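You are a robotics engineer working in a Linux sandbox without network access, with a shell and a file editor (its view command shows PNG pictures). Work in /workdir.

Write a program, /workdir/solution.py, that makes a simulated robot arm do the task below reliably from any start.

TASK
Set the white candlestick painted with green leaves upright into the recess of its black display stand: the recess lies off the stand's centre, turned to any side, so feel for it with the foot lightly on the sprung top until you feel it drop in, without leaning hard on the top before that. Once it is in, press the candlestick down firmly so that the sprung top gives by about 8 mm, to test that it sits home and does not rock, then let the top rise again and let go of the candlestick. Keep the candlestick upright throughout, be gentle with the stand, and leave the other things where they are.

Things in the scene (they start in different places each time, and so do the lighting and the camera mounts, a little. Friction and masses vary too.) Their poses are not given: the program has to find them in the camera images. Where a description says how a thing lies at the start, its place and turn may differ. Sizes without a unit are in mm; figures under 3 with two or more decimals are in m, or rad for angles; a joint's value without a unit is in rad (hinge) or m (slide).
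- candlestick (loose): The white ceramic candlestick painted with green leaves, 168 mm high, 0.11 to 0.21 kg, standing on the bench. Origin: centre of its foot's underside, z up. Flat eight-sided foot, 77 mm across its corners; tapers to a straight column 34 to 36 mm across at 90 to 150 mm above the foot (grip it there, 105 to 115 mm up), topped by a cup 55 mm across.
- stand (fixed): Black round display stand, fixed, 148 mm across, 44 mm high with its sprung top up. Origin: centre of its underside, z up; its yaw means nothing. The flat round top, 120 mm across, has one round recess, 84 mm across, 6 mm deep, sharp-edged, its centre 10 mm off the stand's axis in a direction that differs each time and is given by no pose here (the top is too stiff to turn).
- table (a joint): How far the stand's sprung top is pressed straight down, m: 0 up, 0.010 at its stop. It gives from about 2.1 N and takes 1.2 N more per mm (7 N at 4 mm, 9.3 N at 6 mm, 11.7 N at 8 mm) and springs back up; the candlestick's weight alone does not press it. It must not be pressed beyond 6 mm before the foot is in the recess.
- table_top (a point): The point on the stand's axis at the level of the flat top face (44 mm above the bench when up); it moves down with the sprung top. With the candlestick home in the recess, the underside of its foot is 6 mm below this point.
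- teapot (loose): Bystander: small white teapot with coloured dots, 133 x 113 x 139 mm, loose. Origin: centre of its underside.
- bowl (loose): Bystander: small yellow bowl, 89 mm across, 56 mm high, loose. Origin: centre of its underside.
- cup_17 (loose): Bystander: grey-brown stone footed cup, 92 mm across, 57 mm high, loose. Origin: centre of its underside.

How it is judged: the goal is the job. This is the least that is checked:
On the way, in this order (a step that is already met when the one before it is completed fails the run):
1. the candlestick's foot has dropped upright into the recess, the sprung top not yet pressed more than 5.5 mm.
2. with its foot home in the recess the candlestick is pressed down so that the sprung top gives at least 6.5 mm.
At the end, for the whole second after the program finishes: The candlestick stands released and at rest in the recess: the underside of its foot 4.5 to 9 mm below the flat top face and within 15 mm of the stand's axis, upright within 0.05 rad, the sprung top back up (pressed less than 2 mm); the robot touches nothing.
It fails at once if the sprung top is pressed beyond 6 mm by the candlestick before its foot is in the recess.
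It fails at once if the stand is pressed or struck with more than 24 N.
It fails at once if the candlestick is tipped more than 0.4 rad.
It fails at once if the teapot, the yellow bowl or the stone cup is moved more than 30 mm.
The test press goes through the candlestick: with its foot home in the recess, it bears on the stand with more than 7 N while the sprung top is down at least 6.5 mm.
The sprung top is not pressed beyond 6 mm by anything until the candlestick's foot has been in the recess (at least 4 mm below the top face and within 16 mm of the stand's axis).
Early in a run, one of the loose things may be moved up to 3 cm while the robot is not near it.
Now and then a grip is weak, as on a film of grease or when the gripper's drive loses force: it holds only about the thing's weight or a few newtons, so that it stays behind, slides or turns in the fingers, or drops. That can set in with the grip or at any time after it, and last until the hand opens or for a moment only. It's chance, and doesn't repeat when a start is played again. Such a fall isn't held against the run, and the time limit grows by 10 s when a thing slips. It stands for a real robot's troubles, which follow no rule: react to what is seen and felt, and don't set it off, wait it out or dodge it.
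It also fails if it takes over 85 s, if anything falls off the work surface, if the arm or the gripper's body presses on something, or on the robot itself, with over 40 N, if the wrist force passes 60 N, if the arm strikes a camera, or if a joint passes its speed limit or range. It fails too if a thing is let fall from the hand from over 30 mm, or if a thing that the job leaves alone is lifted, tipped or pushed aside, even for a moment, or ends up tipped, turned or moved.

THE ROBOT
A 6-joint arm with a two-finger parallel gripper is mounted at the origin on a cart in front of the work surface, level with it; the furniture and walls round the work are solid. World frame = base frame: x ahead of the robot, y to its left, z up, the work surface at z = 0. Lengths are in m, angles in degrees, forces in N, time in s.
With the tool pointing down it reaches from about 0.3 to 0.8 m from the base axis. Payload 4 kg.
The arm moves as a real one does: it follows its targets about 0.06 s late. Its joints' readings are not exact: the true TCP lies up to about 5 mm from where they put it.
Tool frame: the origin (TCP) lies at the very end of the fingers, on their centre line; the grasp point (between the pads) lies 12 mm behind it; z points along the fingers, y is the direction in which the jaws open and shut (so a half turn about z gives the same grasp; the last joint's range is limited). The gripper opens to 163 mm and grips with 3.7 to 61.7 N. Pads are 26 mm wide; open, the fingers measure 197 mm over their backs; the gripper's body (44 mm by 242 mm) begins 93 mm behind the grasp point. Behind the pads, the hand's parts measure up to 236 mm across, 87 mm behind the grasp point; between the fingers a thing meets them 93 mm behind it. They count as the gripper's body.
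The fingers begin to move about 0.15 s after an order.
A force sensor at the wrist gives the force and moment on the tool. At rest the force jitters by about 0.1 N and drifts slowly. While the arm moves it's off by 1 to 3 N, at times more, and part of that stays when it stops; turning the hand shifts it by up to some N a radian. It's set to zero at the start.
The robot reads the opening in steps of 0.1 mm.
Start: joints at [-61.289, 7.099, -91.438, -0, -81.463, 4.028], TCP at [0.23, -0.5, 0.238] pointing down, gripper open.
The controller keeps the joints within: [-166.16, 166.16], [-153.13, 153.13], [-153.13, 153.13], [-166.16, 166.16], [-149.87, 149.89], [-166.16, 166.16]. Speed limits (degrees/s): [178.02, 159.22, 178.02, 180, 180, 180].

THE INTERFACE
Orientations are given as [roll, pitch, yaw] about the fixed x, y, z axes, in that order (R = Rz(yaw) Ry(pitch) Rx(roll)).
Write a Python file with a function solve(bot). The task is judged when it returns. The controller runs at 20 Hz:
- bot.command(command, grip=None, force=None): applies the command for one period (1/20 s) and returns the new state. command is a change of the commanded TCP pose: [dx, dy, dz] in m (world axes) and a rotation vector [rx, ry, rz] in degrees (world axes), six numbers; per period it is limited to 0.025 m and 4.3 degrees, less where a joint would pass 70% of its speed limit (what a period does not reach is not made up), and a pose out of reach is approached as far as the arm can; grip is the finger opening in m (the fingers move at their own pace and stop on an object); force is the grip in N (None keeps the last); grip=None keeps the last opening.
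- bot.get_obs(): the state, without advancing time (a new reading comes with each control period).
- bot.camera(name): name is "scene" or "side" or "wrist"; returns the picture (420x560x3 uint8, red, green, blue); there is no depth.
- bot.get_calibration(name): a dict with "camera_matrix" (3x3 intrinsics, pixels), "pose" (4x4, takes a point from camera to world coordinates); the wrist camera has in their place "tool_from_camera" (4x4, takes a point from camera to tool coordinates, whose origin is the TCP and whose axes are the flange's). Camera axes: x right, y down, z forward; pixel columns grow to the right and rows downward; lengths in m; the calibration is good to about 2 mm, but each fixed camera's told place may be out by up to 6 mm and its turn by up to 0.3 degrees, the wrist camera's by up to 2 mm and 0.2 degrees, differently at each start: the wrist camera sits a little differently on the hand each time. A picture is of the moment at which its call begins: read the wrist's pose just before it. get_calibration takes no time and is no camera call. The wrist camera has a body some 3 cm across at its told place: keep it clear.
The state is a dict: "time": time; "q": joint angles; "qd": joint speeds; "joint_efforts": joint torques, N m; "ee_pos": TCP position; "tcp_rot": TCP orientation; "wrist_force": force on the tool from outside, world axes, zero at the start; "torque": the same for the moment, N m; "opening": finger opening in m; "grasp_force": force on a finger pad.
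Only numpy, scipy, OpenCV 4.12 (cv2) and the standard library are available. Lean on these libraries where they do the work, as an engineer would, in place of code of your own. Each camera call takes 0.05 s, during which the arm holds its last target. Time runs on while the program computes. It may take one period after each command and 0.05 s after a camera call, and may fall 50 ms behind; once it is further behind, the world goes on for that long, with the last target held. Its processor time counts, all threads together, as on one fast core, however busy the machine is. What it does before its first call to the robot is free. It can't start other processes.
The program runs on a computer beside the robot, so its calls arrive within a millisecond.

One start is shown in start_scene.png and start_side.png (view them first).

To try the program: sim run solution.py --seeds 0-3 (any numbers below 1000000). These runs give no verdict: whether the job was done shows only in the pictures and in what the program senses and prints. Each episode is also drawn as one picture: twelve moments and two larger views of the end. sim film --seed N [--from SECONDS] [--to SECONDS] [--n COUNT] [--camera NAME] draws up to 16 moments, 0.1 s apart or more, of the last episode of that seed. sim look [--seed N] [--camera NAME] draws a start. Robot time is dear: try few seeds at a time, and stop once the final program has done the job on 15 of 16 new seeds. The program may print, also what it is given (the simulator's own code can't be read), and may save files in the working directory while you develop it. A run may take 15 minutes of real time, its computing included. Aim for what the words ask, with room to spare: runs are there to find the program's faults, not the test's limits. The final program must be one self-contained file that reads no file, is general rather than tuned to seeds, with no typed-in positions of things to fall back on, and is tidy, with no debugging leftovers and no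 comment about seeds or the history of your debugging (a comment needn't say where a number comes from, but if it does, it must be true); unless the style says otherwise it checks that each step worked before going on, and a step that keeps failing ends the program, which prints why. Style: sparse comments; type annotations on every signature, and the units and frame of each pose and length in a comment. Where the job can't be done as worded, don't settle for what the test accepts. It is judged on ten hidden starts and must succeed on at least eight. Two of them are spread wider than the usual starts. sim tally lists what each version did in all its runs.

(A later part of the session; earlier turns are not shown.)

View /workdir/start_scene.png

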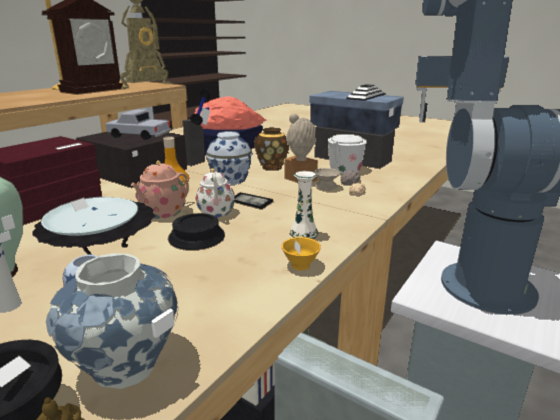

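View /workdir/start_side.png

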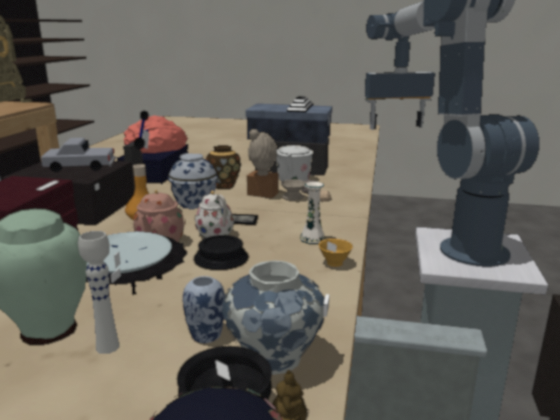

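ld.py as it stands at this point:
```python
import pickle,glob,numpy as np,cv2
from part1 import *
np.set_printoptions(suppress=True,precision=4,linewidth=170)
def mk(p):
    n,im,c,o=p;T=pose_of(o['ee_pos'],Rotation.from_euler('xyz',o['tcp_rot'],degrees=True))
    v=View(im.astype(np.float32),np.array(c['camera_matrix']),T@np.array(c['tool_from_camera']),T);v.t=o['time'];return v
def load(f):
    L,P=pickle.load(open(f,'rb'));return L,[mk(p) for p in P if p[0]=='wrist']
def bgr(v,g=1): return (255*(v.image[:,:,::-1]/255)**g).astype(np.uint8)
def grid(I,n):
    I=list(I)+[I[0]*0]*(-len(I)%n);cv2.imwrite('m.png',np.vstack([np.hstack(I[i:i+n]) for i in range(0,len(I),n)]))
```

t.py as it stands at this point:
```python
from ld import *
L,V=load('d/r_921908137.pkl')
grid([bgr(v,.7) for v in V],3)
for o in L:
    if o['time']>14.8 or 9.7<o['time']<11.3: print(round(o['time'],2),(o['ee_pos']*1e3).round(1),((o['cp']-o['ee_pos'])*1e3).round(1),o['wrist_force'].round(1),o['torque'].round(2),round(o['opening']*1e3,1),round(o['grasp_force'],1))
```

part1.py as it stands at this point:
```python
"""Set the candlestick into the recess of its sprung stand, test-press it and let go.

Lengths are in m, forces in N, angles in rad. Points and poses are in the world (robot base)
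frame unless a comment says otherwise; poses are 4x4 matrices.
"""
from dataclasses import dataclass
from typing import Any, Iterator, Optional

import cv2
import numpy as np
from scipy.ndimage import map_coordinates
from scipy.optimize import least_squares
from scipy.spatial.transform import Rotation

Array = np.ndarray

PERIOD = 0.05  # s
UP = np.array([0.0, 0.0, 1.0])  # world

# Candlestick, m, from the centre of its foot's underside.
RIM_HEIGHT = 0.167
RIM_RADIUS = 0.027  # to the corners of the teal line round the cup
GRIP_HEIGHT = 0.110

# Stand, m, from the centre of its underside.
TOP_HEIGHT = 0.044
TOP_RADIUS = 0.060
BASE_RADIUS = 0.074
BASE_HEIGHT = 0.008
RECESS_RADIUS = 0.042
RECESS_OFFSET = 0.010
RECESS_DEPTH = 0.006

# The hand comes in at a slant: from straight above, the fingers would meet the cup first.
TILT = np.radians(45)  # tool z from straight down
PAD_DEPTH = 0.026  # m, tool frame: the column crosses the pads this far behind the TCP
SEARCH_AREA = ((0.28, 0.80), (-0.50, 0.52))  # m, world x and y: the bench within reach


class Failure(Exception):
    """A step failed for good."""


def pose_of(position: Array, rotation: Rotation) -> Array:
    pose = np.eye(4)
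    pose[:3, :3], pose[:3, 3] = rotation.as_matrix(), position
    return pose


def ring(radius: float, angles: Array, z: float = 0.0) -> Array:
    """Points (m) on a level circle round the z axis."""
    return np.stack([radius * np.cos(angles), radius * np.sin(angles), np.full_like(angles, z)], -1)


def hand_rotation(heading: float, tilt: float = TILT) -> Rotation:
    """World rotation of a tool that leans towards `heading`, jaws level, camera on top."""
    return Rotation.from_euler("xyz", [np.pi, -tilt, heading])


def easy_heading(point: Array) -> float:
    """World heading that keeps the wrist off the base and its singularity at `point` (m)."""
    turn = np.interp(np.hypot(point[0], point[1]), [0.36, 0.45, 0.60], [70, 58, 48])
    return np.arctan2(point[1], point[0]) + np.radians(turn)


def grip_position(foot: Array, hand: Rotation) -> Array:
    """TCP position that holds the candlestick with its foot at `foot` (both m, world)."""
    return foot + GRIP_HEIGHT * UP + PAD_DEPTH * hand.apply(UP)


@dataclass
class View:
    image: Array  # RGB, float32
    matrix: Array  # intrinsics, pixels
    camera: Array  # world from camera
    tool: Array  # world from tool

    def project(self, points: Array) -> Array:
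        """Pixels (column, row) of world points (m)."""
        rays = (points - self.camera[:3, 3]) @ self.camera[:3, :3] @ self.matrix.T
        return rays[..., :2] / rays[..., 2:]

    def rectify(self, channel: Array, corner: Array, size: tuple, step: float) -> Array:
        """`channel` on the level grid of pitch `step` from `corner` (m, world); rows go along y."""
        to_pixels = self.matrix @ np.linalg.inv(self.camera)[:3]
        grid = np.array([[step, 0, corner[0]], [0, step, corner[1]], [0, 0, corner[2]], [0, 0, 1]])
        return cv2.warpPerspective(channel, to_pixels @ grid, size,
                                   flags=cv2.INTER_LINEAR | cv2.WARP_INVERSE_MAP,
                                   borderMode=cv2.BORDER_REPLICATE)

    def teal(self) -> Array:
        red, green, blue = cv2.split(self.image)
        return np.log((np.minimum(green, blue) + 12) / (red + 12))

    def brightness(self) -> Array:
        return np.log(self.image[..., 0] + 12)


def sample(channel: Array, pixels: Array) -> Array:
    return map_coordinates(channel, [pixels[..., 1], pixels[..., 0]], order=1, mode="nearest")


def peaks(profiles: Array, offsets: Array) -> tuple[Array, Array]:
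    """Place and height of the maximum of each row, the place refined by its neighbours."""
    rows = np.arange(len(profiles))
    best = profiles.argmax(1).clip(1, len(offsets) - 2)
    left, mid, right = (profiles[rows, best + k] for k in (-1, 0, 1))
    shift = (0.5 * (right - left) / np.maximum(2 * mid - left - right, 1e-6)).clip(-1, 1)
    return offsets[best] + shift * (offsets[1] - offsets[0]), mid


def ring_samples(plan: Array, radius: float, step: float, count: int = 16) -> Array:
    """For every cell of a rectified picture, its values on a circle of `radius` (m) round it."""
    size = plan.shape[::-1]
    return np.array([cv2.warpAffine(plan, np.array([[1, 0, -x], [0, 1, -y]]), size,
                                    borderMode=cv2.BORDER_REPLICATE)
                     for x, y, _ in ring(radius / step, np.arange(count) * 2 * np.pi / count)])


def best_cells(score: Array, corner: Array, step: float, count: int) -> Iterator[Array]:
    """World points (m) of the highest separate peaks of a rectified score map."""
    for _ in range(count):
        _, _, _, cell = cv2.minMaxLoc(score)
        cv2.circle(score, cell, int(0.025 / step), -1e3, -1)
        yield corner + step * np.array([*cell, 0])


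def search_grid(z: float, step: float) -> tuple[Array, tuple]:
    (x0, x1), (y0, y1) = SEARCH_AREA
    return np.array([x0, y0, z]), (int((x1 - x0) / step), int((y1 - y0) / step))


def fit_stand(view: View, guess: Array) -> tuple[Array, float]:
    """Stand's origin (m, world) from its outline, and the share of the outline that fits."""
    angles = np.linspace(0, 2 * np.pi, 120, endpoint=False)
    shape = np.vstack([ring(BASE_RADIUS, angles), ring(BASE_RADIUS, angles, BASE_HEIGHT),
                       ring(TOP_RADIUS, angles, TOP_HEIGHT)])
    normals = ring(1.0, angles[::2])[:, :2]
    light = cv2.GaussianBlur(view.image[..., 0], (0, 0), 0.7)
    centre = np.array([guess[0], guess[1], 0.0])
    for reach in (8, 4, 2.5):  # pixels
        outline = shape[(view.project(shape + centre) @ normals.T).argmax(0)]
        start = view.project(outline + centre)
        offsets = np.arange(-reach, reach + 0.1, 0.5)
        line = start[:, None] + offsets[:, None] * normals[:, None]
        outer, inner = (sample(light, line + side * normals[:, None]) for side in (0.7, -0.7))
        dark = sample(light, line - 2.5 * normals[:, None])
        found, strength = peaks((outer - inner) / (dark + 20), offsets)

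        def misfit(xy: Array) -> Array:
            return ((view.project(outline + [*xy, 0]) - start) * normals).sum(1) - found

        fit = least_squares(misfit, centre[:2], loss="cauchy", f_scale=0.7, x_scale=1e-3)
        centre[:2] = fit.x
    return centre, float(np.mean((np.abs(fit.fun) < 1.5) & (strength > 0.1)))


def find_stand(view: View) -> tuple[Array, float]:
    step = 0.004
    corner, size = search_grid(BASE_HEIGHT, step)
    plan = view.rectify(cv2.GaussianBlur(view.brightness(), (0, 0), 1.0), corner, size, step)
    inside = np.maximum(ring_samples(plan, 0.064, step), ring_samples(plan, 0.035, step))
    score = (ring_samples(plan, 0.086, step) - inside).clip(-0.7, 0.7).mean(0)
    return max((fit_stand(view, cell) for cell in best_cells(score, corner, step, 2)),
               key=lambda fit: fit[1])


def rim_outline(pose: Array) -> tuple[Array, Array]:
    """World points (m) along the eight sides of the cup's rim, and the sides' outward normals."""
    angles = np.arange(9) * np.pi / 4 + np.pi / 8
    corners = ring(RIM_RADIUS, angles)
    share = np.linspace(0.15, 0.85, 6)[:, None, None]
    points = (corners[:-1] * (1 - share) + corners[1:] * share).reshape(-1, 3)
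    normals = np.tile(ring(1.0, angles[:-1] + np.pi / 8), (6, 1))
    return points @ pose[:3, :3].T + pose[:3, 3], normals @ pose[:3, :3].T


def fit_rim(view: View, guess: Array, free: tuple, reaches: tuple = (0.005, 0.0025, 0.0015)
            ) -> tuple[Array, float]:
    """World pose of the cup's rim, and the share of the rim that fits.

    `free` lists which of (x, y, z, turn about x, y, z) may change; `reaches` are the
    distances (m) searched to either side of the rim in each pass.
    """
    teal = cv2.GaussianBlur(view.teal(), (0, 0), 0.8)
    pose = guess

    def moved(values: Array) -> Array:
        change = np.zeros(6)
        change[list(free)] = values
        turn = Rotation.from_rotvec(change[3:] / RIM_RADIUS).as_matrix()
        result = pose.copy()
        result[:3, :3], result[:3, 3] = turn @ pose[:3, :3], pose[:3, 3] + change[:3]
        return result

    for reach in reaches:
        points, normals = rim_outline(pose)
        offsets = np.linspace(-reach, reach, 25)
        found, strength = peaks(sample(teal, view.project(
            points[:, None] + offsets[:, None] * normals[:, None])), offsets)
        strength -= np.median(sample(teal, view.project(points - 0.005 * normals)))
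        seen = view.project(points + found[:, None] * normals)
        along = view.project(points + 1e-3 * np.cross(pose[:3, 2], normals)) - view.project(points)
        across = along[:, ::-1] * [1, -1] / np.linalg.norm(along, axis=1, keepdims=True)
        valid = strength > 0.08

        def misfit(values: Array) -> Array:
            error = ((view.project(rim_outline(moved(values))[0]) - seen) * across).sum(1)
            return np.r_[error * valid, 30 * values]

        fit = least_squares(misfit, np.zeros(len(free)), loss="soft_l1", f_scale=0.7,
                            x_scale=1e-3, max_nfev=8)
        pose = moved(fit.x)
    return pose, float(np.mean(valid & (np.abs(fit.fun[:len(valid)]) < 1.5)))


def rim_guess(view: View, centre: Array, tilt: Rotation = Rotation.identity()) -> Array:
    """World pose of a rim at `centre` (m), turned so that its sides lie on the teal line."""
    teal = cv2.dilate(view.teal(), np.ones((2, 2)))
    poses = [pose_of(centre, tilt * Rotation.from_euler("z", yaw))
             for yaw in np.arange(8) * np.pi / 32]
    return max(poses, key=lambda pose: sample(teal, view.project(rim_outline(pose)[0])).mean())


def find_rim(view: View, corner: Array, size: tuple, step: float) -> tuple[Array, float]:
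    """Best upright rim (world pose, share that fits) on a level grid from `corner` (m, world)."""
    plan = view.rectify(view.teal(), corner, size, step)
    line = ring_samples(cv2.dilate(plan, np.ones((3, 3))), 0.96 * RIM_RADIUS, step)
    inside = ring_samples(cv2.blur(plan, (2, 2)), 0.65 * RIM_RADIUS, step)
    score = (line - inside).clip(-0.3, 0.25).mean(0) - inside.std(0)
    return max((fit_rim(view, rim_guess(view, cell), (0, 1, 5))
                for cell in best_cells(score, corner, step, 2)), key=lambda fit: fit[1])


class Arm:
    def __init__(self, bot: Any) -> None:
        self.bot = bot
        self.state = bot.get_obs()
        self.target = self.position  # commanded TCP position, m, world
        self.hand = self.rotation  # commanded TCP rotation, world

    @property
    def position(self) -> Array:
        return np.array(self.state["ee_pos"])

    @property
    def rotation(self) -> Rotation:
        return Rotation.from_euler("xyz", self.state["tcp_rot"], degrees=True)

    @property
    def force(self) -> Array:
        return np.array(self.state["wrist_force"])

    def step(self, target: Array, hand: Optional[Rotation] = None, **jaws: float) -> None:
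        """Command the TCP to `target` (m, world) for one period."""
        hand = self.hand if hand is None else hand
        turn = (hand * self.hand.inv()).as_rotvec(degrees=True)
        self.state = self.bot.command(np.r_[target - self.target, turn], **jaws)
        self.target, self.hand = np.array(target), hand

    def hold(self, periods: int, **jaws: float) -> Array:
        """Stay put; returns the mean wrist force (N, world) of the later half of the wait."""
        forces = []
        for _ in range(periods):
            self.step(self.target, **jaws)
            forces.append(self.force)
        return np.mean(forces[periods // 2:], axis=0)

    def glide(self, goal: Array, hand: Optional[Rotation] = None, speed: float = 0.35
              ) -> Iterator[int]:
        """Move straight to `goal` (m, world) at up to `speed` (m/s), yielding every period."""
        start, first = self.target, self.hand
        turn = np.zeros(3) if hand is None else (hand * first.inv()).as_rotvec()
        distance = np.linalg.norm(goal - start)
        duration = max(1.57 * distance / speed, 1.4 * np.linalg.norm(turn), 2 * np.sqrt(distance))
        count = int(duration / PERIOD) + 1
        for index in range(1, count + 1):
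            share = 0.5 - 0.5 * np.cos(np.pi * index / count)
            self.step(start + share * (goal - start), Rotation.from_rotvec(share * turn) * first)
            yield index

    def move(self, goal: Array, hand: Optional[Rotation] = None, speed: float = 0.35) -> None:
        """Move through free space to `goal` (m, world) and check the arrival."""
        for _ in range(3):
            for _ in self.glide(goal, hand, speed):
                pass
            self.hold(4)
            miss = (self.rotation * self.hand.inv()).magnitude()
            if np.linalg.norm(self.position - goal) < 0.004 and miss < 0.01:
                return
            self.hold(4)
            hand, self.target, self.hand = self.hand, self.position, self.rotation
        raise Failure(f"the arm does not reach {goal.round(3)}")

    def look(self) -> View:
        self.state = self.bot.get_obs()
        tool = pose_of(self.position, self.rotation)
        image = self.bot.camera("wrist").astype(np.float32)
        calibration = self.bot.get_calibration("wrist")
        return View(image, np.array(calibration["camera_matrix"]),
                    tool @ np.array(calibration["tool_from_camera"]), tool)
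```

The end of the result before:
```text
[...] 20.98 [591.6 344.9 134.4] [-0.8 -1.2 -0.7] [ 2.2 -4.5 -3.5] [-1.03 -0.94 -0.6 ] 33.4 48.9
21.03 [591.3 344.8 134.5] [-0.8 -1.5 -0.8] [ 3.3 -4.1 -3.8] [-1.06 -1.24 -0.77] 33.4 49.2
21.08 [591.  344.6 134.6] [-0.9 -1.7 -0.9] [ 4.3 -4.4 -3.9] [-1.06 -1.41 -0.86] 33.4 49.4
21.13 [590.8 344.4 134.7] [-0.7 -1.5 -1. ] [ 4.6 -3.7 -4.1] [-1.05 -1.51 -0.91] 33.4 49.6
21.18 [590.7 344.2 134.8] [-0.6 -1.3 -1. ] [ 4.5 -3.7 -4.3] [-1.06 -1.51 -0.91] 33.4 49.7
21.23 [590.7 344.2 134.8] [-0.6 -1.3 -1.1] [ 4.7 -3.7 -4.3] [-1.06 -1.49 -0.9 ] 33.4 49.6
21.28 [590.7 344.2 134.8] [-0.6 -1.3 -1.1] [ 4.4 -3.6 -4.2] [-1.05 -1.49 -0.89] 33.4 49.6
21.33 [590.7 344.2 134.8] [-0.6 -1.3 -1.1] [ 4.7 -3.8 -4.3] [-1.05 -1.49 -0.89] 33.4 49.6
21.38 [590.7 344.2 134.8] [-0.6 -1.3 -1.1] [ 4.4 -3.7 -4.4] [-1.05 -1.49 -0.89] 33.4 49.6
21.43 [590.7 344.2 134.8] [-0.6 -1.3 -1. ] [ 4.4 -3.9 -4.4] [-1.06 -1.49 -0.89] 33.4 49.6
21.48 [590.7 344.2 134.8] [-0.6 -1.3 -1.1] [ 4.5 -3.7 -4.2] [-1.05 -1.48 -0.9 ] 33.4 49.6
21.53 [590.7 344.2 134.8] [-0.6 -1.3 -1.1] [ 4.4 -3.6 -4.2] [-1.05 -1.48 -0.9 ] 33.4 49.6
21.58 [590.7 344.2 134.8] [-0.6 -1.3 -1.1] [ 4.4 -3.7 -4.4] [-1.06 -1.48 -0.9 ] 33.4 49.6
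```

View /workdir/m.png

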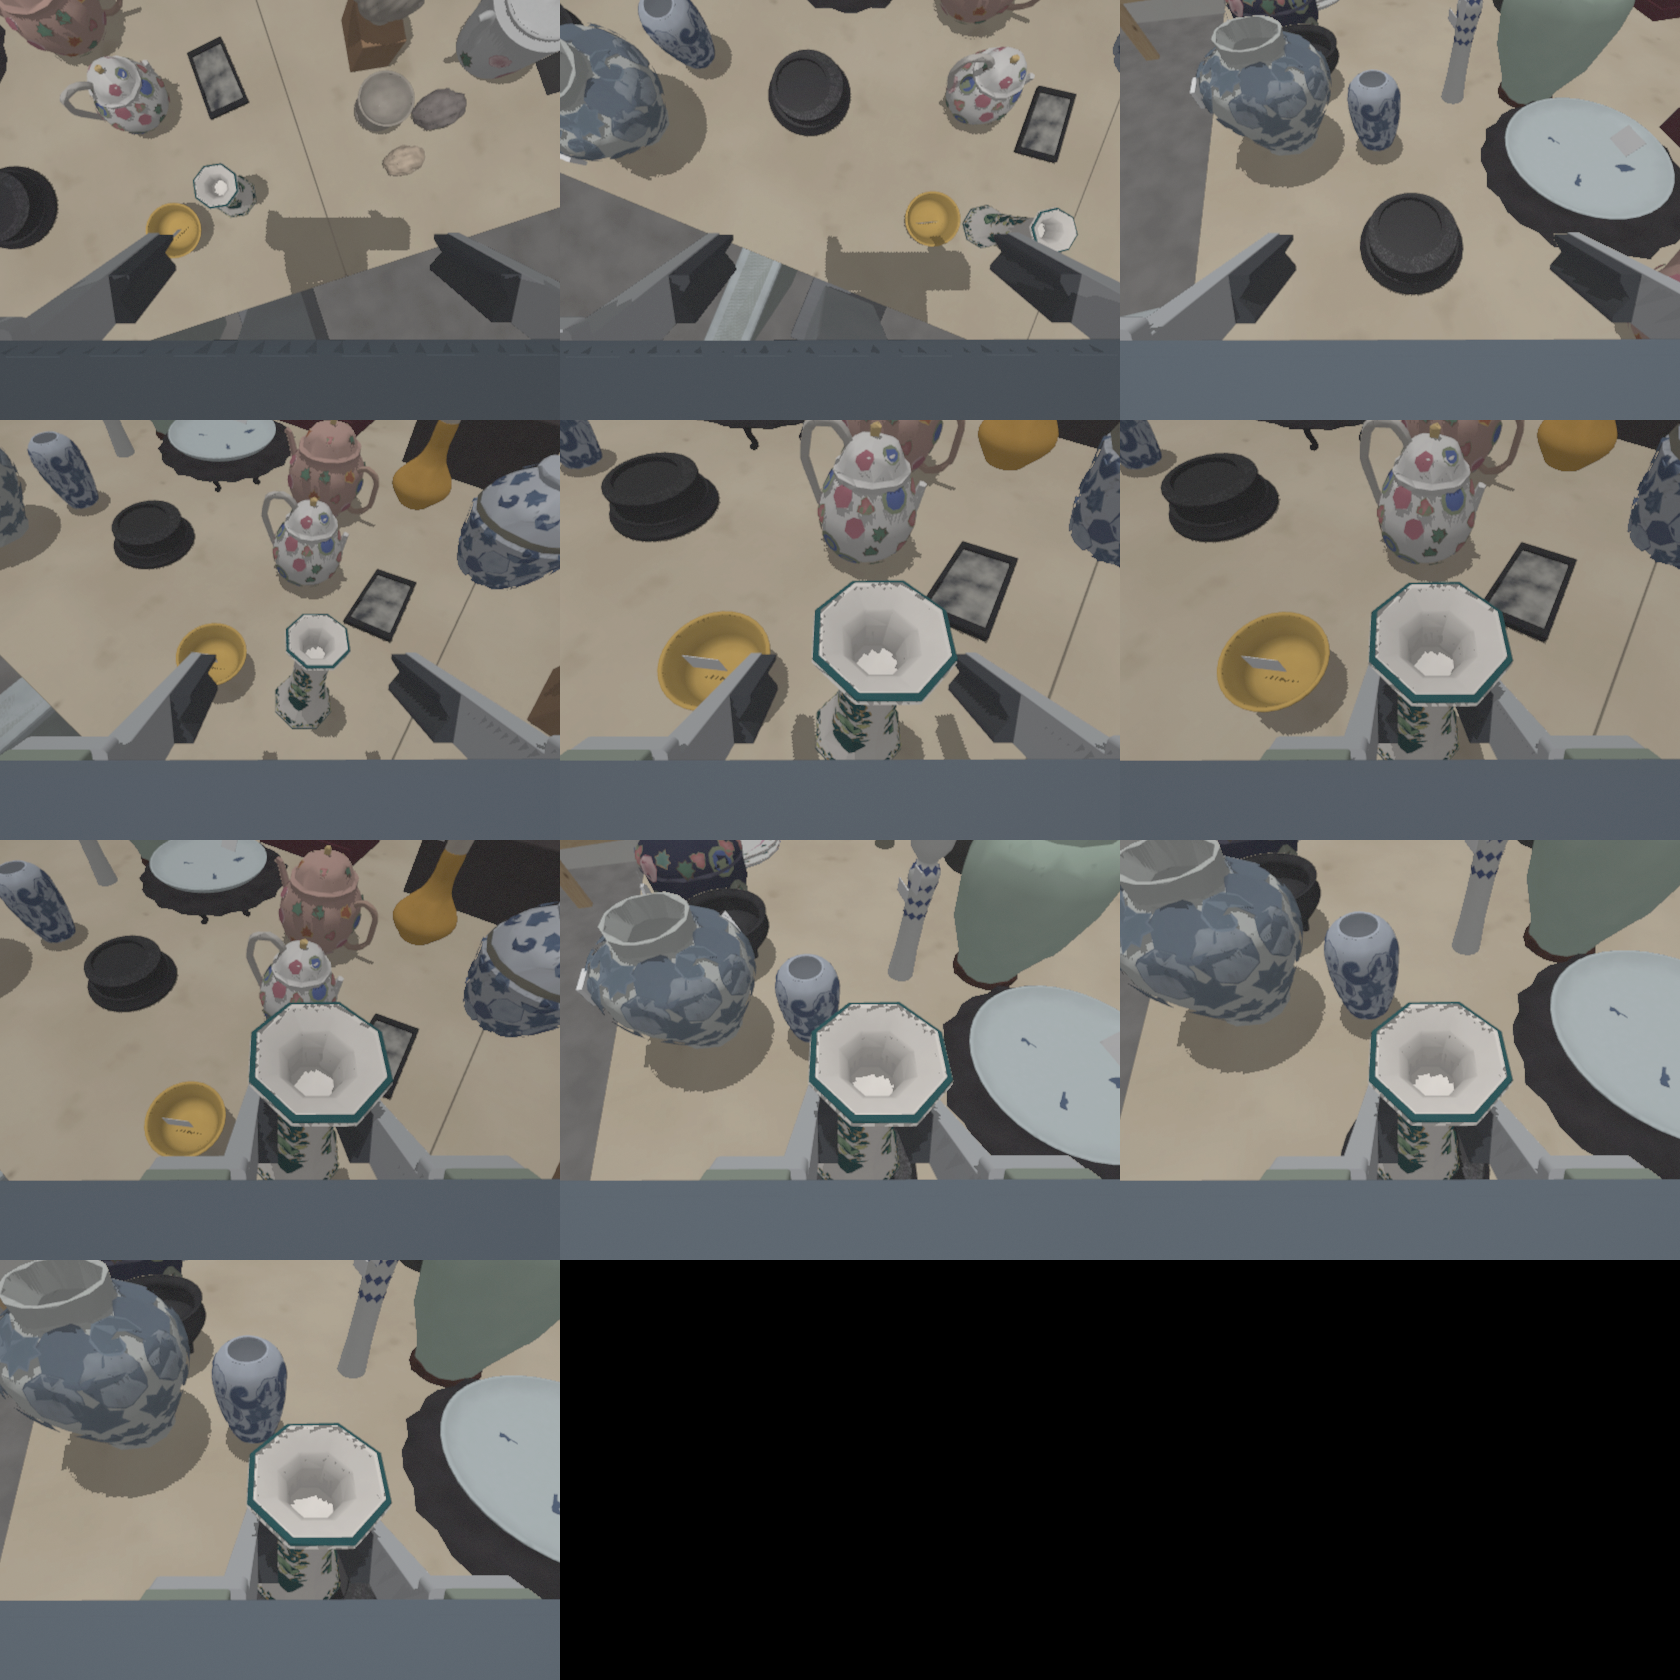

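```bash
cd /workdir; cat > t.py <<'E'
from ld import *
L,V=load('d/r_921908137.pkl')
I=[]
for v in V[1:5]:
    s,q=fit_stand(v,np.array([.592,.318,0]));print(s,q)
    r=v.rectify(v.image,s+[-.08,-.08,.044],(400,400),.0004)[:,:,::-1]
    r=np.ascontiguousarray(((r-5)*5).clip(0,255).astype(np.uint8));cv2.circle(r,(200,200),150,(0,0,255),1);I.append(r)
grid(I,4)
E
python3 t.py
```

View /workdir/m.png

```text
[0.5874 0.3181 0.    ] 0.9833333333333333
[0.5932 0.3183 0.    ] 1.0
[0.5921 0.3199 0.    ] 1.0
[0.5923 0.3186 0.    ] 0.9833333333333333
```

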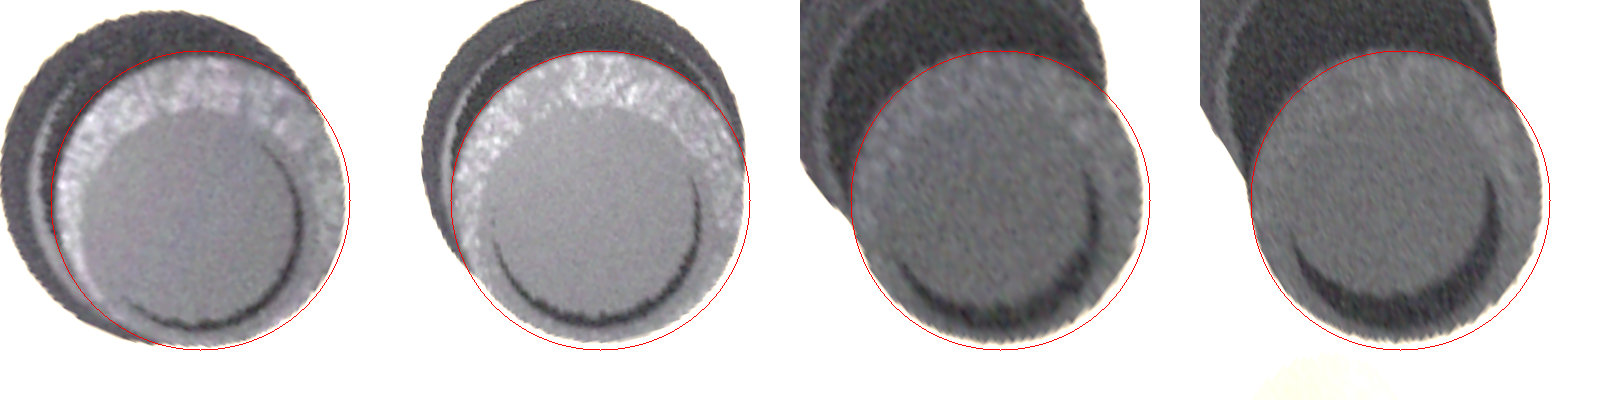

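```bash
cd /workdir; python3 - <<'E'
s=open('part1.py').read()
s=s.replace("from dataclasses import dataclass\nfrom typing import Any, Iterator, Optional\n","from dataclasses import dataclass\nfrom functools import cached_property\nfrom typing import Any, Iterator, Optional, Sequence\n")
s=s.replace('''RECESS_DEPTH = 0.006
''','''RECESS_DEPTH = 0.006
PRELOAD = 2.1  # N at which the top begins to give
STIFFNESS = 1200.0  # N/m
''')
s=s.replace('''within reach


class Failure(Exception):
    """A step failed for good."""
''','''within reach
OPENING = 0.110  # m between the pads
GRIP_FORCE = 50.0  # N
FEEL_FORCE = 3.2  # N on the top while feeling for the recess
PRESS_DEPTH = 0.008  # m
CARRY_HEIGHT = 0.160  # m, foot above the bench: clears the teapot
HOVER = 0.010  # m, foot above a surface where the slow approach begins
ATTEMPTS = 5
LAST_START = 68.0  # s: no new attempt after this


class Failure(Exception):
    """A step failed for good."""


class Setback(Exception):
    """A step failed in a way that a fresh grip may mend."""
''')
a=s.index("def grip_position");b=s.index("@dataclass")
s=s[:a]+'''def lean(pose: Array) -> float:
    """Angle between the z axis of a world pose and the vertical."""
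    return float(np.arccos(np.clip(pose[2, 2], -1, 1)))


def turn_onto(source: Array, target: Array) -> Rotation:
    return Rotation.align_vectors([target], [source])[0]


def give(load: float) -> float:
    """How far (m) the sprung top is down under `load` (N)."""
    return max(load - PRELOAD, 0.0) / STIFFNESS


'''+s[b:]
s=s.replace('''    def teal(self) -> Array:
        red, green, blue = cv2.split(self.image)
        return np.log((np.minimum(green, blue) + 12) / (red + 12))

    def brightness(self) -> Array:
        return np.log(self.image[..., 0] + 12)
''','''    @cached_property
    def teal(self) -> Array:
        red, green, blue = cv2.split(self.image)
        return np.log((np.minimum(green, blue) + 12) / (red + 12))
''')
s=s.replace("view.teal()","view.teal").replace("cv2.GaussianBlur(view.brightness(), (0, 0), 1.0), corner, size, step)","light, corner, size, step)")
s=s.replace("    plan = view.rectify(light,","    light = cv2.GaussianBlur(np.log(view.image[..., 0] + 12), (0, 0), 1.0)\n    plan = view.rectify(light,")
s=s.replace("def best_cells(score: Array, corner: Array, step: float, count: int) -> Iterator[Array]:\n    \"\"\"World points (m) of the highest separate peaks of a rectified score map.\"\"\"","def best_cells(score: Array, corner: Array, step: float) -> Iterator[tuple[float, Array]]:\n    \"\"\"Height and world point (m) of the two best separate peaks of a rectified score map.\"\"\"")
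s=s.replace("for _ in range(count):\n        _, _, _, cell","for _ in range(2):\n        _, height, _, cell").replace("yield corner + step","yield height, corner + step")
a=s.index("def search_grid");b=s.index("def fit_stand")
s=s[:a]+'''def level_grid(area: Array, z: float, step: float) -> tuple[Array, tuple]:
    """Corner (m, world) and cell counts of a grid over `area`: low x, y and high x, y."""
    return np.array([*area[0], z]), tuple(int(n) for n in (area[1] - area[0]) / step)


'''+s[b:]
s=s.replace("SEARCH_AREA = ((0.28, 0.80), (-0.50, 0.52))  # m, world x and y: the bench within reach","BENCH = np.array([[0.28, -0.50], [0.80, 0.52]])  # m, world: low and high x, y within reach")
s=s.replace("search_grid(BASE_HEIGHT, step)","level_grid(BENCH, BASE_HEIGHT, step)")
s=s.replace("centre = np.array([guess[0], guess[1], 0.0])","centre = guess.copy()").replace("+ [*xy, 0]) - start","+ [*xy, centre[2]]) - start")
s=s.replace('''    return max((fit_stand(view, cell) for cell in best_cells(score, corner, step, 2)),
               key=lambda fit: fit[1])
''','''    return max((fit_stand(view, cell * [1, 1, 0]) for _, cell in best_cells(score, corner, step)),
               key=lambda fit: fit[1])


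def recess_side(view: View, stand: Array) -> Array:
    """Likeliest world direction of the recess from `stand` (m, world): its far wall is a line."""
    away = stand - view.camera[:3, 3]
    arc = np.arctan2(away[1], away[0]) + np.linspace(-1.15, 1.15, 40)
    sides = ring(1.0, np.radians(np.arange(0, 360, 4.0)))
    centres = (stand + TOP_HEIGHT * UP + RECESS_OFFSET * sides)[:, None]
    grey = cv2.GaussianBlur(view.image.mean(2), (0, 0), 0.6)
    floor, wall, top = (
        sample(grey, view.project(centres + ring(RECESS_RADIUS + out, arc, -down * RECESS_DEPTH)))
        for out, down in ((-0.002, 1.0), (0.0, 0.5), (0.002, 0.0)))
    line = np.maximum(np.minimum(floor, top) - wall, wall - np.maximum(floor, top))
    return sides[line.clip(0, 8).mean(1).argmax()]
''')
a=s.index("def rim_guess");b=s.index("class Arm")
s=s[:a]+'''def rim_guess(view: View, centre: Array) -> Array:
    """World pose of a level rim at `centre` (m), turned so that its sides lie on the teal line."""
    teal = cv2.dilate(view.teal, np.ones((2, 2)))
    poses = [pose_of(centre, Rotation.from_euler("z", yaw)) for yaw in np.arange(8) * np.pi / 32]
    return max(poses, key=lambda pose: sample(teal, view.project(rim_outline(pose)[0])).mean())


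def find_rim(view: View, area: Array, heights: Sequence[float], free: tuple) -> tuple[Array, float]:
    """Best rim (world pose, share that fits) over `area` at one of `heights` (m, world)."""
    step = 0.002
    cells = []
    for z in heights:
        corner, size = level_grid(area, z, step)
        plan = view.rectify(view.teal, corner, size, step)
        line = ring_samples(cv2.dilate(plan, np.ones((3, 3))), 0.96 * RIM_RADIUS, step)
        inside = ring_samples(cv2.blur(plan, (2, 2)), 0.65 * RIM_RADIUS, step)
        cells += best_cells((line - inside).clip(-0.3, 0.25).mean(0) - inside.std(0), corner, step)
    cells.sort(key=lambda cell: -cell[0])
    return max((fit_rim(view, rim_guess(view, centre), free) for _, centre in cells[:3]),
               key=lambda fit: fit[1])


def search_path(start: Array, axis: Array, guess: Array) -> Array:
    """Foot positions (m, world), one a period: to `guess`, round it, then round the `axis`."""
    side = np.arctan2(*(guess - axis)[1::-1])
    turns = np.linspace(0, 3.5 * np.pi, 60)
    circle = side + np.linspace(0, 2 * np.pi, 40)
    corners = np.vstack([start, guess, guess + ring(0.0007 * turns, side + turns),
                         *(axis + ring(RECESS_OFFSET + out, circle) for out in (0, 0.005, -0.005))])
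    lengths = np.r_[0, np.linalg.norm(np.diff(corners[:, :2], axis=0), axis=1).cumsum()]
    marks = np.arange(0, lengths[-1], 0.009 * PERIOD)
    return np.column_stack([np.interp(marks, lengths, column) for column in corners.T])


'''+s[b:]
s=s.replace('''    @property
    def force(''','''    @property
    def pose(self) -> Array:
        return pose_of(self.position, self.rotation)

    @property
    def force(''').replace("tool = pose_of(self.position, self.rotation)","tool = self.pose")
s=s.replace("2 * np.sqrt(distance))","3 * np.sqrt(distance))")
s=s.replace('''              ) -> Iterator[int]:
        """Move straight to `goal` (m, world) at up to `speed` (m/s), yielding every period."""''','''              ) -> Iterator[Array]:
        """Move straight to `goal` (m, world) at up to `speed` (m/s), yielding each stride (m)."""''')
s=s.replace('''            self.step(start + share * (goal - start), Rotation.from_rotvec(share * turn) * first)
            yield index
''','''            before = self.target
            self.step(start + share * (goal - start), Rotation.from_rotvec(share * turn) * first)
            yield self.target - before
''')
s=s.replace("1.4 * np.linalg.norm(turn)","1.6 * np.linalg.norm(turn)")
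open('part1.py','w').write(s.rstrip()+"\n")
E
cat > part2.py <<'E'


class Job:
    def __init__(self, bot: Any) -> None:
        self.arm = Arm(bot)
        self.rim = np.eye(4)  # world pose of the cup's rim, as last seen
        self.rim_from_foot = pose_of(-RIM_HEIGHT * UP, Rotation.identity())
        self.rim_in_tool = np.eye(4)  # as last seen
        self.gripped = np.eye(4)  # rim in the tool frame when the grip was made
        self.width = 0.0  # m between the pads when the grip was made
        self.tare = np.zeros(3)  # N, world: wrist force with the candlestick hanging free
        self.home = np.zeros(3)  # m, world: where the foot stood on the bench
        self.stand = np.zeros(3)  # m, world: the stand's origin
        self.recess = np.zeros(3)  # m, world: centre of the recess at the level of the top face

    @property
    def seen_foot(self) -> Array:
        """World pose of the foot in the last picture."""
        return self.rim @ self.rim_from_foot

    @property
    def foot(self) -> Array:
        """World position (m) of the foot of the held candlestick now."""
        return (self.arm.pose @ self.rim_in_tool @ self.rim_from_foot)[:3, 3]

    @property
    def load(self) -> float:
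        """Force (N) with which the foot bears down."""
        return float(self.arm.force[2] - self.tare[2])

    def report(self, text: str) -> None:
        print(f"{self.arm.state['time']:5.1f} s  {text}")

    def survey(self) -> Iterator[View]:
        """Pictures from above, over the bench from right to left and back."""
        self.arm.move(np.array([*self.arm.target[:2], max(self.arm.target[2], 0.30)]))
        for bearing, radius in ((-0.3, 0.43), (0.4, 0.43), (0.4, 0.55), (0.0, 0.38), (-0.3, 0.55)):
            self.arm.move(ring(radius, np.array(bearing), 0.33),
                          hand_rotation(bearing, np.radians(15)))
            yield self.arm.look()

    def locate(self) -> None:
        """Find both things, and leave the open hand aimed at the candlestick."""
        rim, stand = None, None
        for view in self.survey():
            if rim is None:
                found, share = find_rim(view, BENCH, [RIM_HEIGHT], UPRIGHT)
                rim = found if share > 0.7 else None
            if stand is None:
                found, share = find_stand(view)
                stand = found if share > 0.8 else None
            if rim is not None and stand is not None:
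                break
        else:
            raise Failure(f"the {'candlestick' if rim is None else 'stand'} is not to be seen")

        heading = easy_heading(stand)
        self.arm.move(stand + ring(-0.10, np.array(heading), 0.21), hand_rotation(heading))
        stand_view = self.arm.look()
        self.rim = rim
        self.approach()

        # The bench as the arm's readings put it, so that their error in height drops out.
        self.home = self.seen_foot[:3, 3]
        self.stand, share = fit_stand(stand_view, np.array([*stand[:2], self.home[2]]))
        if share < 0.6:
            raise Failure("the stand's outline does not fit from close by")
        self.recess = (self.stand + TOP_HEIGHT * UP
                       + RECESS_OFFSET * recess_side(stand_view, self.stand))
        self.report(f"candlestick at {self.home.round(4)}, stand at {self.stand.round(4)}, "
                    f"recess expected at {self.recess.round(4)}")

    def grip_pose(self) -> tuple[Array, Rotation]:
        """World TCP position (m) and rotation that put the pads on two flats of the column."""
        foot = self.seen_foot
        heading = easy_heading(foot[:3, 3])
        heading += (np.arctan2(foot[1, 0], foot[0, 0]) - heading + np.pi / 8) % (np.pi / 4) - np.pi / 8
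        hand = turn_onto(UP, foot[:3, 2]) * hand_rotation(heading)
        return foot[:3, 3] + GRIP_HEIGHT * foot[:3, 2] + PAD_DEPTH * hand.apply(UP), hand

    def approach(self) -> None:
        """From above, bring the open fingers round the column of the standing candlestick."""
        position, hand = self.grip_pose()
        self.arm.hold(1, grip=OPENING)
        self.arm.move(position - 0.10 * hand.apply(UP) + 0.045 * UP, hand)
        for _ in range(2):
            view = self.arm.look()
            rim, share = find_rim(view, self.rim[:2, 3] + [[-0.08], [0.08]], [self.rim[2, 3]], LEVEL)
            if share > 0.6:
                break
            self.arm.move(self.arm.target + 0.03 * UP)
        else:
            raise Failure("the candlestick is not to be seen from close by")
        self.rim = rim
        position, hand = self.grip_pose()
        self.arm.move(position - 0.05 * hand.apply(UP), hand)
        self.sight_standing()
        self.arm.move(*self.grip_pose())
        self.sight_standing()

    def sight(self, held: bool) -> None:
        """Measure the rim from close by, starting from where it should be."""
        view = self.arm.look()
        guess = view.tool @ self.rim_in_tool if held else self.rim
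        rim, share = fit_rim(view, guess, FREE)
        if share < 0.8:
            area = guess[:2, 3] + [[-0.075], [0.075]]
            heights = guess[2, 3] + np.arange(-0.060, 0.025, 0.012)
            rim, share = max((rim, share), find_rim(view, area, heights, FREE),
                             key=lambda fit: fit[1])
            rim, share = fit_rim(view, rim, FREE)
        if share < 0.6:
            raise Lost("the candlestick is out of sight")
        self.rim, self.rim_in_tool = rim, np.linalg.inv(view.tool) @ rim

    def sight_standing(self) -> None:
        """Measure the released candlestick; a lean too small to be real is the camera's error."""
        self.sight(held=False)
        true_up = self.rim[2, :3] if lean(self.rim) < 0.03 else UP
        fix = turn_onto(UP, true_up)
        self.rim_from_foot = pose_of(fix.apply(-RIM_HEIGHT * UP), fix)

    def check_grip(self) -> None:
        self.sight(held=True)
        shift = np.linalg.norm(self.rim_in_tool[:3, 3] - self.gripped[:3, 3])
        turn = np.linalg.norm(self.rim_in_tool[:3, 2] - self.gripped[:3, 2])
        if shift > 0.003 or turn > 0.05:
            raise Setback(f"the candlestick slipped {1000 * shift:.1f} mm and {turn:.2f} rad")
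        if self.grip_changed():
            raise Setback("the grip has gone weak")

    def grip_changed(self) -> bool:
        state = self.arm.state
        return abs(state["opening"] - self.width) > 0.001 or state["grasp_force"] < GRIP_FORCE / 2

    def grasp(self) -> None:
        arm = self.arm
        for _ in range(2):
            position, hand = self.grip_pose()
            if (np.linalg.norm(position - arm.target) < 0.0015
                    and (hand * arm.hand.inv()).magnitude() < 0.05):
                break
            arm.move(position, hand, 0.1)
            self.sight_standing()
        for _ in range(30):
            arm.hold(1, grip=0.0, force=12.0)
            if arm.state["grasp_force"] > 6 or arm.state["opening"] < 0.02:
                break
        arm.hold(2)
        arm.hold(6, force=GRIP_FORCE)
        self.width, self.tare = arm.state["opening"], arm.force
        self.sight(held=False)
        self.gripped = self.rim_in_tool
        if not 0.027 < self.width < 0.041 or self.grip_changed():
            raise Setback(f"poor grip: {1000 * self.width:.1f} mm, {arm.state['grasp_force']:.0f} N")

    def carry(self, foot: Array, speed: float = 0.3, watch: bool = True) -> None:
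        """Bring the foot, upright, to `foot` (m, world); if `watch`, stop when the grip changes."""
        arm = self.arm
        held = self.rim_in_tool @ self.rim_from_foot
        hand = arm.hand
        if np.linalg.norm((foot - self.foot)[:2]) > 0.03:
            hand = hand_rotation(easy_heading(foot))
        axis = hand.apply(held[:3, 2])
        if np.linalg.norm(axis - UP) > 0.012:
            hand = turn_onto(axis, UP) * hand
        for stride in arm.glide(foot - hand.apply(held[:3, 3]), hand, speed):
            if watch and self.grip_changed():
                for share in (0.8, 0.6, 0.4, 0.2):
                    arm.step(arm.target + share * stride)
                arm.hold(4)
                raise Setback("the grip changed on the way")
        arm.hold(4)
        if watch:
            self.check_grip()
        else:
            self.sight(held=True)

    def transfer(self, spot: Array, watch: bool = True) -> None:
        """Carry the foot over the other things to hover above `spot` (m, world)."""
        if np.linalg.norm((spot - self.foot)[:2]) > 0.035:
            height = self.home[2] + CARRY_HEIGHT
            self.carry(np.array([*self.foot[:2], height]), watch=watch)
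            self.carry(np.array([*spot[:2], height]), watch=watch)
        if self.foot[2] > spot[2] + 0.06:
            self.carry(spot + 0.045 * UP, watch=watch)
        self.carry(spot + HOVER * UP, 0.05, watch)

    def touch(self, lowest: float) -> bool:
        """Lower the free foot until it bears lightly; give up at world height `lowest` (m)."""
        self.tare = self.arm.hold(8)
        bearing = 0
        while bearing < 2 and self.foot[2] > lowest and self.arm.target[2] > self.arm.position[2] - 0.006:
            self.arm.step(self.arm.target - (0.0001 if bearing else 0.0004) * UP)
            bearing = bearing + 1 if self.load > 1.3 else 0
        return bearing >= 2

    def level(self) -> float:
        """World height (m) of the surface under the foot, were the spring not pressed."""
        load = self.arm.hold(6)[2] - self.tare[2]
        self.check_grip()
        return float(self.seen_foot[2, 3] + give(load))

    def is_home(self, height: float) -> bool:
        """Whether a foot at world `height` (m), placed as last seen, stands in the recess."""
        foot = self.seen_foot
        return bool(abs(height - (self.recess[2] - RECESS_DEPTH)) < 0.0025 and lean(foot) < 0.04
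                    and np.linalg.norm((foot[:3, 3] - self.stand)[:2]) < 0.02)

    def touch_top(self) -> None:
        """Rest the foot on the flat top, beside the recess, and note the height of the top."""
        top = self.stand + TOP_HEIGHT * UP
        side = (self.recess - top) * [1, 1, 0]
        for reach in (-0.002, 0.020):
            self.transfer(top + reach * side / np.linalg.norm(side))
            if not self.touch(top[2] - 0.011):
                raise Setback("the foot does not meet the stand")
            self.recess[2] = self.level()
            if self.recess[2] > top[2] - 0.003:
                return
            self.carry(self.foot + (HOVER + RECESS_DEPTH) * UP, 0.05)
        raise Setback("the top is not at the height expected")

    def feel(self) -> None:
        """Slide the foot lightly over the top until it drops into the recess."""
        arm = self.arm
        path = search_path(self.foot, self.stand, self.recess)
        offset = (arm.position - self.foot)[:2]
        index, height = 0, arm.target[2]
        for tick in range(2 * len(path)):
            if self.foot[2] + give(self.load) < self.recess[2] - 0.0035:
                return
            drag = (arm.force - self.tare)[:2]
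            if np.linalg.norm(drag) > 4.0:
                offset += 0.0004 * drag / np.linalg.norm(drag)
            elif 1.2 < self.load < 6.0:
                index += 1
            if index == len(path):
                break
            height += np.clip(0.12 * (self.load - FEEL_FORCE) / STIFFNESS, -0.0003, 0.0008)
            arm.step(np.array([*(path[index, :2] + offset), height]))
            if tick % 12 == 11 or self.grip_changed():
                self.check_grip()
        raise Setback("the recess was not felt")

    def bear(self, load: float, lowest: float) -> None:
        """Move up or down until the foot bears `load` (N), or is at world height `lowest` (m)."""
        settled = 0
        for _ in range(100):
            error = self.load - load
            settled = settled + 1 if abs(error) < 0.4 else 0
            if settled == 3 or (error < 0 and self.foot[2] < lowest):
                return
            self.arm.step(self.arm.target + np.clip(0.15 * error / STIFFNESS, -0.0004, 0.0005) * UP)

    def seat(self) -> None:
        """Get the foot of the gripped candlestick onto the floor of the recess."""
        if self.is_home(self.seen_foot[2, 3]):
            self.carry(self.foot + 0.003 * UP)
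            self.touch(self.recess[2] - RECESS_DEPTH - 0.003)
        else:
            self.carry(self.foot + 0.015 * UP)
            self.touch_top()
            self.feel()
            self.bear(FEEL_FORCE, self.recess[2] - RECESS_DEPTH - 0.003)
        height = self.level()
        if self.load < 1.0 or not self.is_home(height):
            raise Setback("the foot is not home in the recess")
        self.report(f"foot dropped {1000 * (self.recess[2] - height):.1f} mm at {self.foot.round(4)}")
        self.recess = np.array([*self.foot[:2], height + RECESS_DEPTH])

    def press(self) -> None:
        """Press the top down through the candlestick and check that it sits firm."""
        floor = self.recess[2] - RECESS_DEPTH
        self.bear(PRELOAD + STIFFNESS * PRESS_DEPTH, floor - PRESS_DEPTH - 0.001)
        load = self.arm.hold(10)[2] - self.tare[2]
        self.check_grip()
        depth = floor - self.seen_foot[2, 3]
        self.report(f"pressed {1000 * depth:.1f} mm with {load:.1f} N, "
                    f"lean {lean(self.seen_foot):.3f} rad")
        if depth < 0.0068 or give(load) < 0.0068 or lean(self.seen_foot) > 0.05:
            raise Setback("the test press fell short, or the candlestick rocked")

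    def release(self) -> None:
        """Let the top rise until it bears about the candlestick's weight, then let go."""
        for _ in range(80):
            if self.load < PRELOAD:
                break
            self.arm.step(self.arm.target + (0.0005 if self.load > 5 else 0.0002) * UP)
        self.arm.hold(2)
        self.arm.hold(14, grip=OPENING, force=GRIP_FORCE)

    def put_down(self) -> None:
        """Stand the candlestick on the nearer of the two known free places and let go."""
        self.sight(held=True)
        spot = min(self.home, self.recess, key=lambda place: np.linalg.norm((place - self.foot)[:2]))
        if self.foot[2] > spot[2] + 0.003:
            self.transfer(spot, watch=False)
            self.touch(spot[2] - RECESS_DEPTH - 0.002)
        self.release()
        self.sight(held=False)
        self.sight_standing()

    def withdraw(self) -> None:
        self.arm.move(self.arm.target - 0.05 * self.arm.hand.apply(UP))
        self.arm.move(self.arm.target + 0.08 * UP)

    def run(self) -> None:
        self.locate()
        for _ in range(ATTEMPTS):
            try:
                self.grasp()
                self.seat()
                self.press()
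            except Setback as setback:
                self.report(f"{setback}: taking a fresh grip")
                self.put_down()
            else:
                self.release()
                self.sight(held=False)
                if self.is_home(self.seen_foot[2, 3]):
                    self.withdraw()
                    self.report("the candlestick stands in the recess")
                    return
                self.report("the candlestick did not stay home: taking a fresh grip")
                self.sight_standing()
            if self.arm.state["time"] > LAST_START:
                break
        self.withdraw()
        raise Failure("no attempt seated and tested the candlestick")


def solve(bot: Any) -> None:
    try:
        Job(bot).run()
    except Failure as failure:
        print(f"Stopped: {failure}")
E
python3 - <<'E'
s=open('/workdir/part1.py').read()
s=s.replace('''class Setback(''','''class Lost(Failure):
    """The candlestick is no longer in view of the wrist camera."""


class Setback(''')
s=s.replace('''# Candlestick, m,''','''# Which of the rim's (x, y, z, turn about x, y, z), in the world frame, a fit may change.
UPRIGHT, LEVEL, FREE = (0, 1, 5), (0, 1, 2, 5), (0, 1, 2, 3, 4, 5)

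# Candlestick, m,''')
open('/workdir/part1.py','w').write(s)
E
cat part1.py part2.py > solution.py; cat solution.py rec.py > dev.py; python3 -c "
from ld import *
L,V=load('d/r_921908137.pkl')
s,q=fit_stand(V[2],np.array([.592,.318,0]));print(s,recess_side(V[2],s));print(find_stand(V[0]),find_rim(V[0],BENCH,[RIM_HEIGHT],UPRIGHT));print(search_path(s,s,s+[.01,0,0]).shape)" && sim run dev.py --seeds 1-2
```

```text
[0.5932 0.3183 0.    ] [-0.2419  0.9703  0.    ]
(array([0.5889, 0.323 , 0.    ]), 0.5833333333333334) (array([[ 0.805 , -0.5932,  0.    ,  0.4929],
       [ 0.5932,  0.805 ,  0.    , -0.0565],
       [ 0.    ,  0.    ,  1.    ,  0.167 ],
       [ 0.    ,  0.    ,  0.    ,  1.    ]]), 1.0)
(588, 3)
seed 1: ran (37.31 s, 0.51 s of it while the program computed)
  peaks (forces smoothed over 0.04 s; joint_speed as a share of its limit): {'wrist_N': 10.17, 'joint_speed': 0.37}
  printed:
     17.3 s  candlestick at [ 0.5422 -0.1662  0.0011], stand at [0.6103 0.2291 0.0011], recess expected at [0.6192 0.2244 0.0451]
     30.0 s  foot dropped 6.0 mm at [0.617  0.226  0.0372]
     31.9 s  pressed 7.8 mm with 11.4 N, lean 0.005 rad
     36.0 s  the candlestick stands in the recess
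    /workdir/d/r_921939517.pkl
seed 2: ran (32.12 s, 0.17 s of it while the program computed)
  peaks (forces smoothed over 0.04 s; joint_speed as a share of its limit): {'wrist_N': 9.94, 'joint_speed': 0.62}
  printed:
     12.5 s  candlestick at [ 4.933e-01 -1.186e-01  3.000e-04], stand at [4.340e-01 1.891e-01 3.000e-04], recess expected at [0.4268 0.1961 0.0443]
     24.6 s  foot dropped 5.5 mm at [0.4284 0.1919 0.0378]
     26.8 s  pressed 8.1 mm with 11.5 N, lean 0.008 rad
     30.8 s  the candlestick stands in the recess
    /workdir/d/r_921939163.pkl
seed 1 drawn, picture: /workdir/pics/film_5_1.png
seed 2 drawn, picture: /workdir/pics/film_5_2.png
2 run
```

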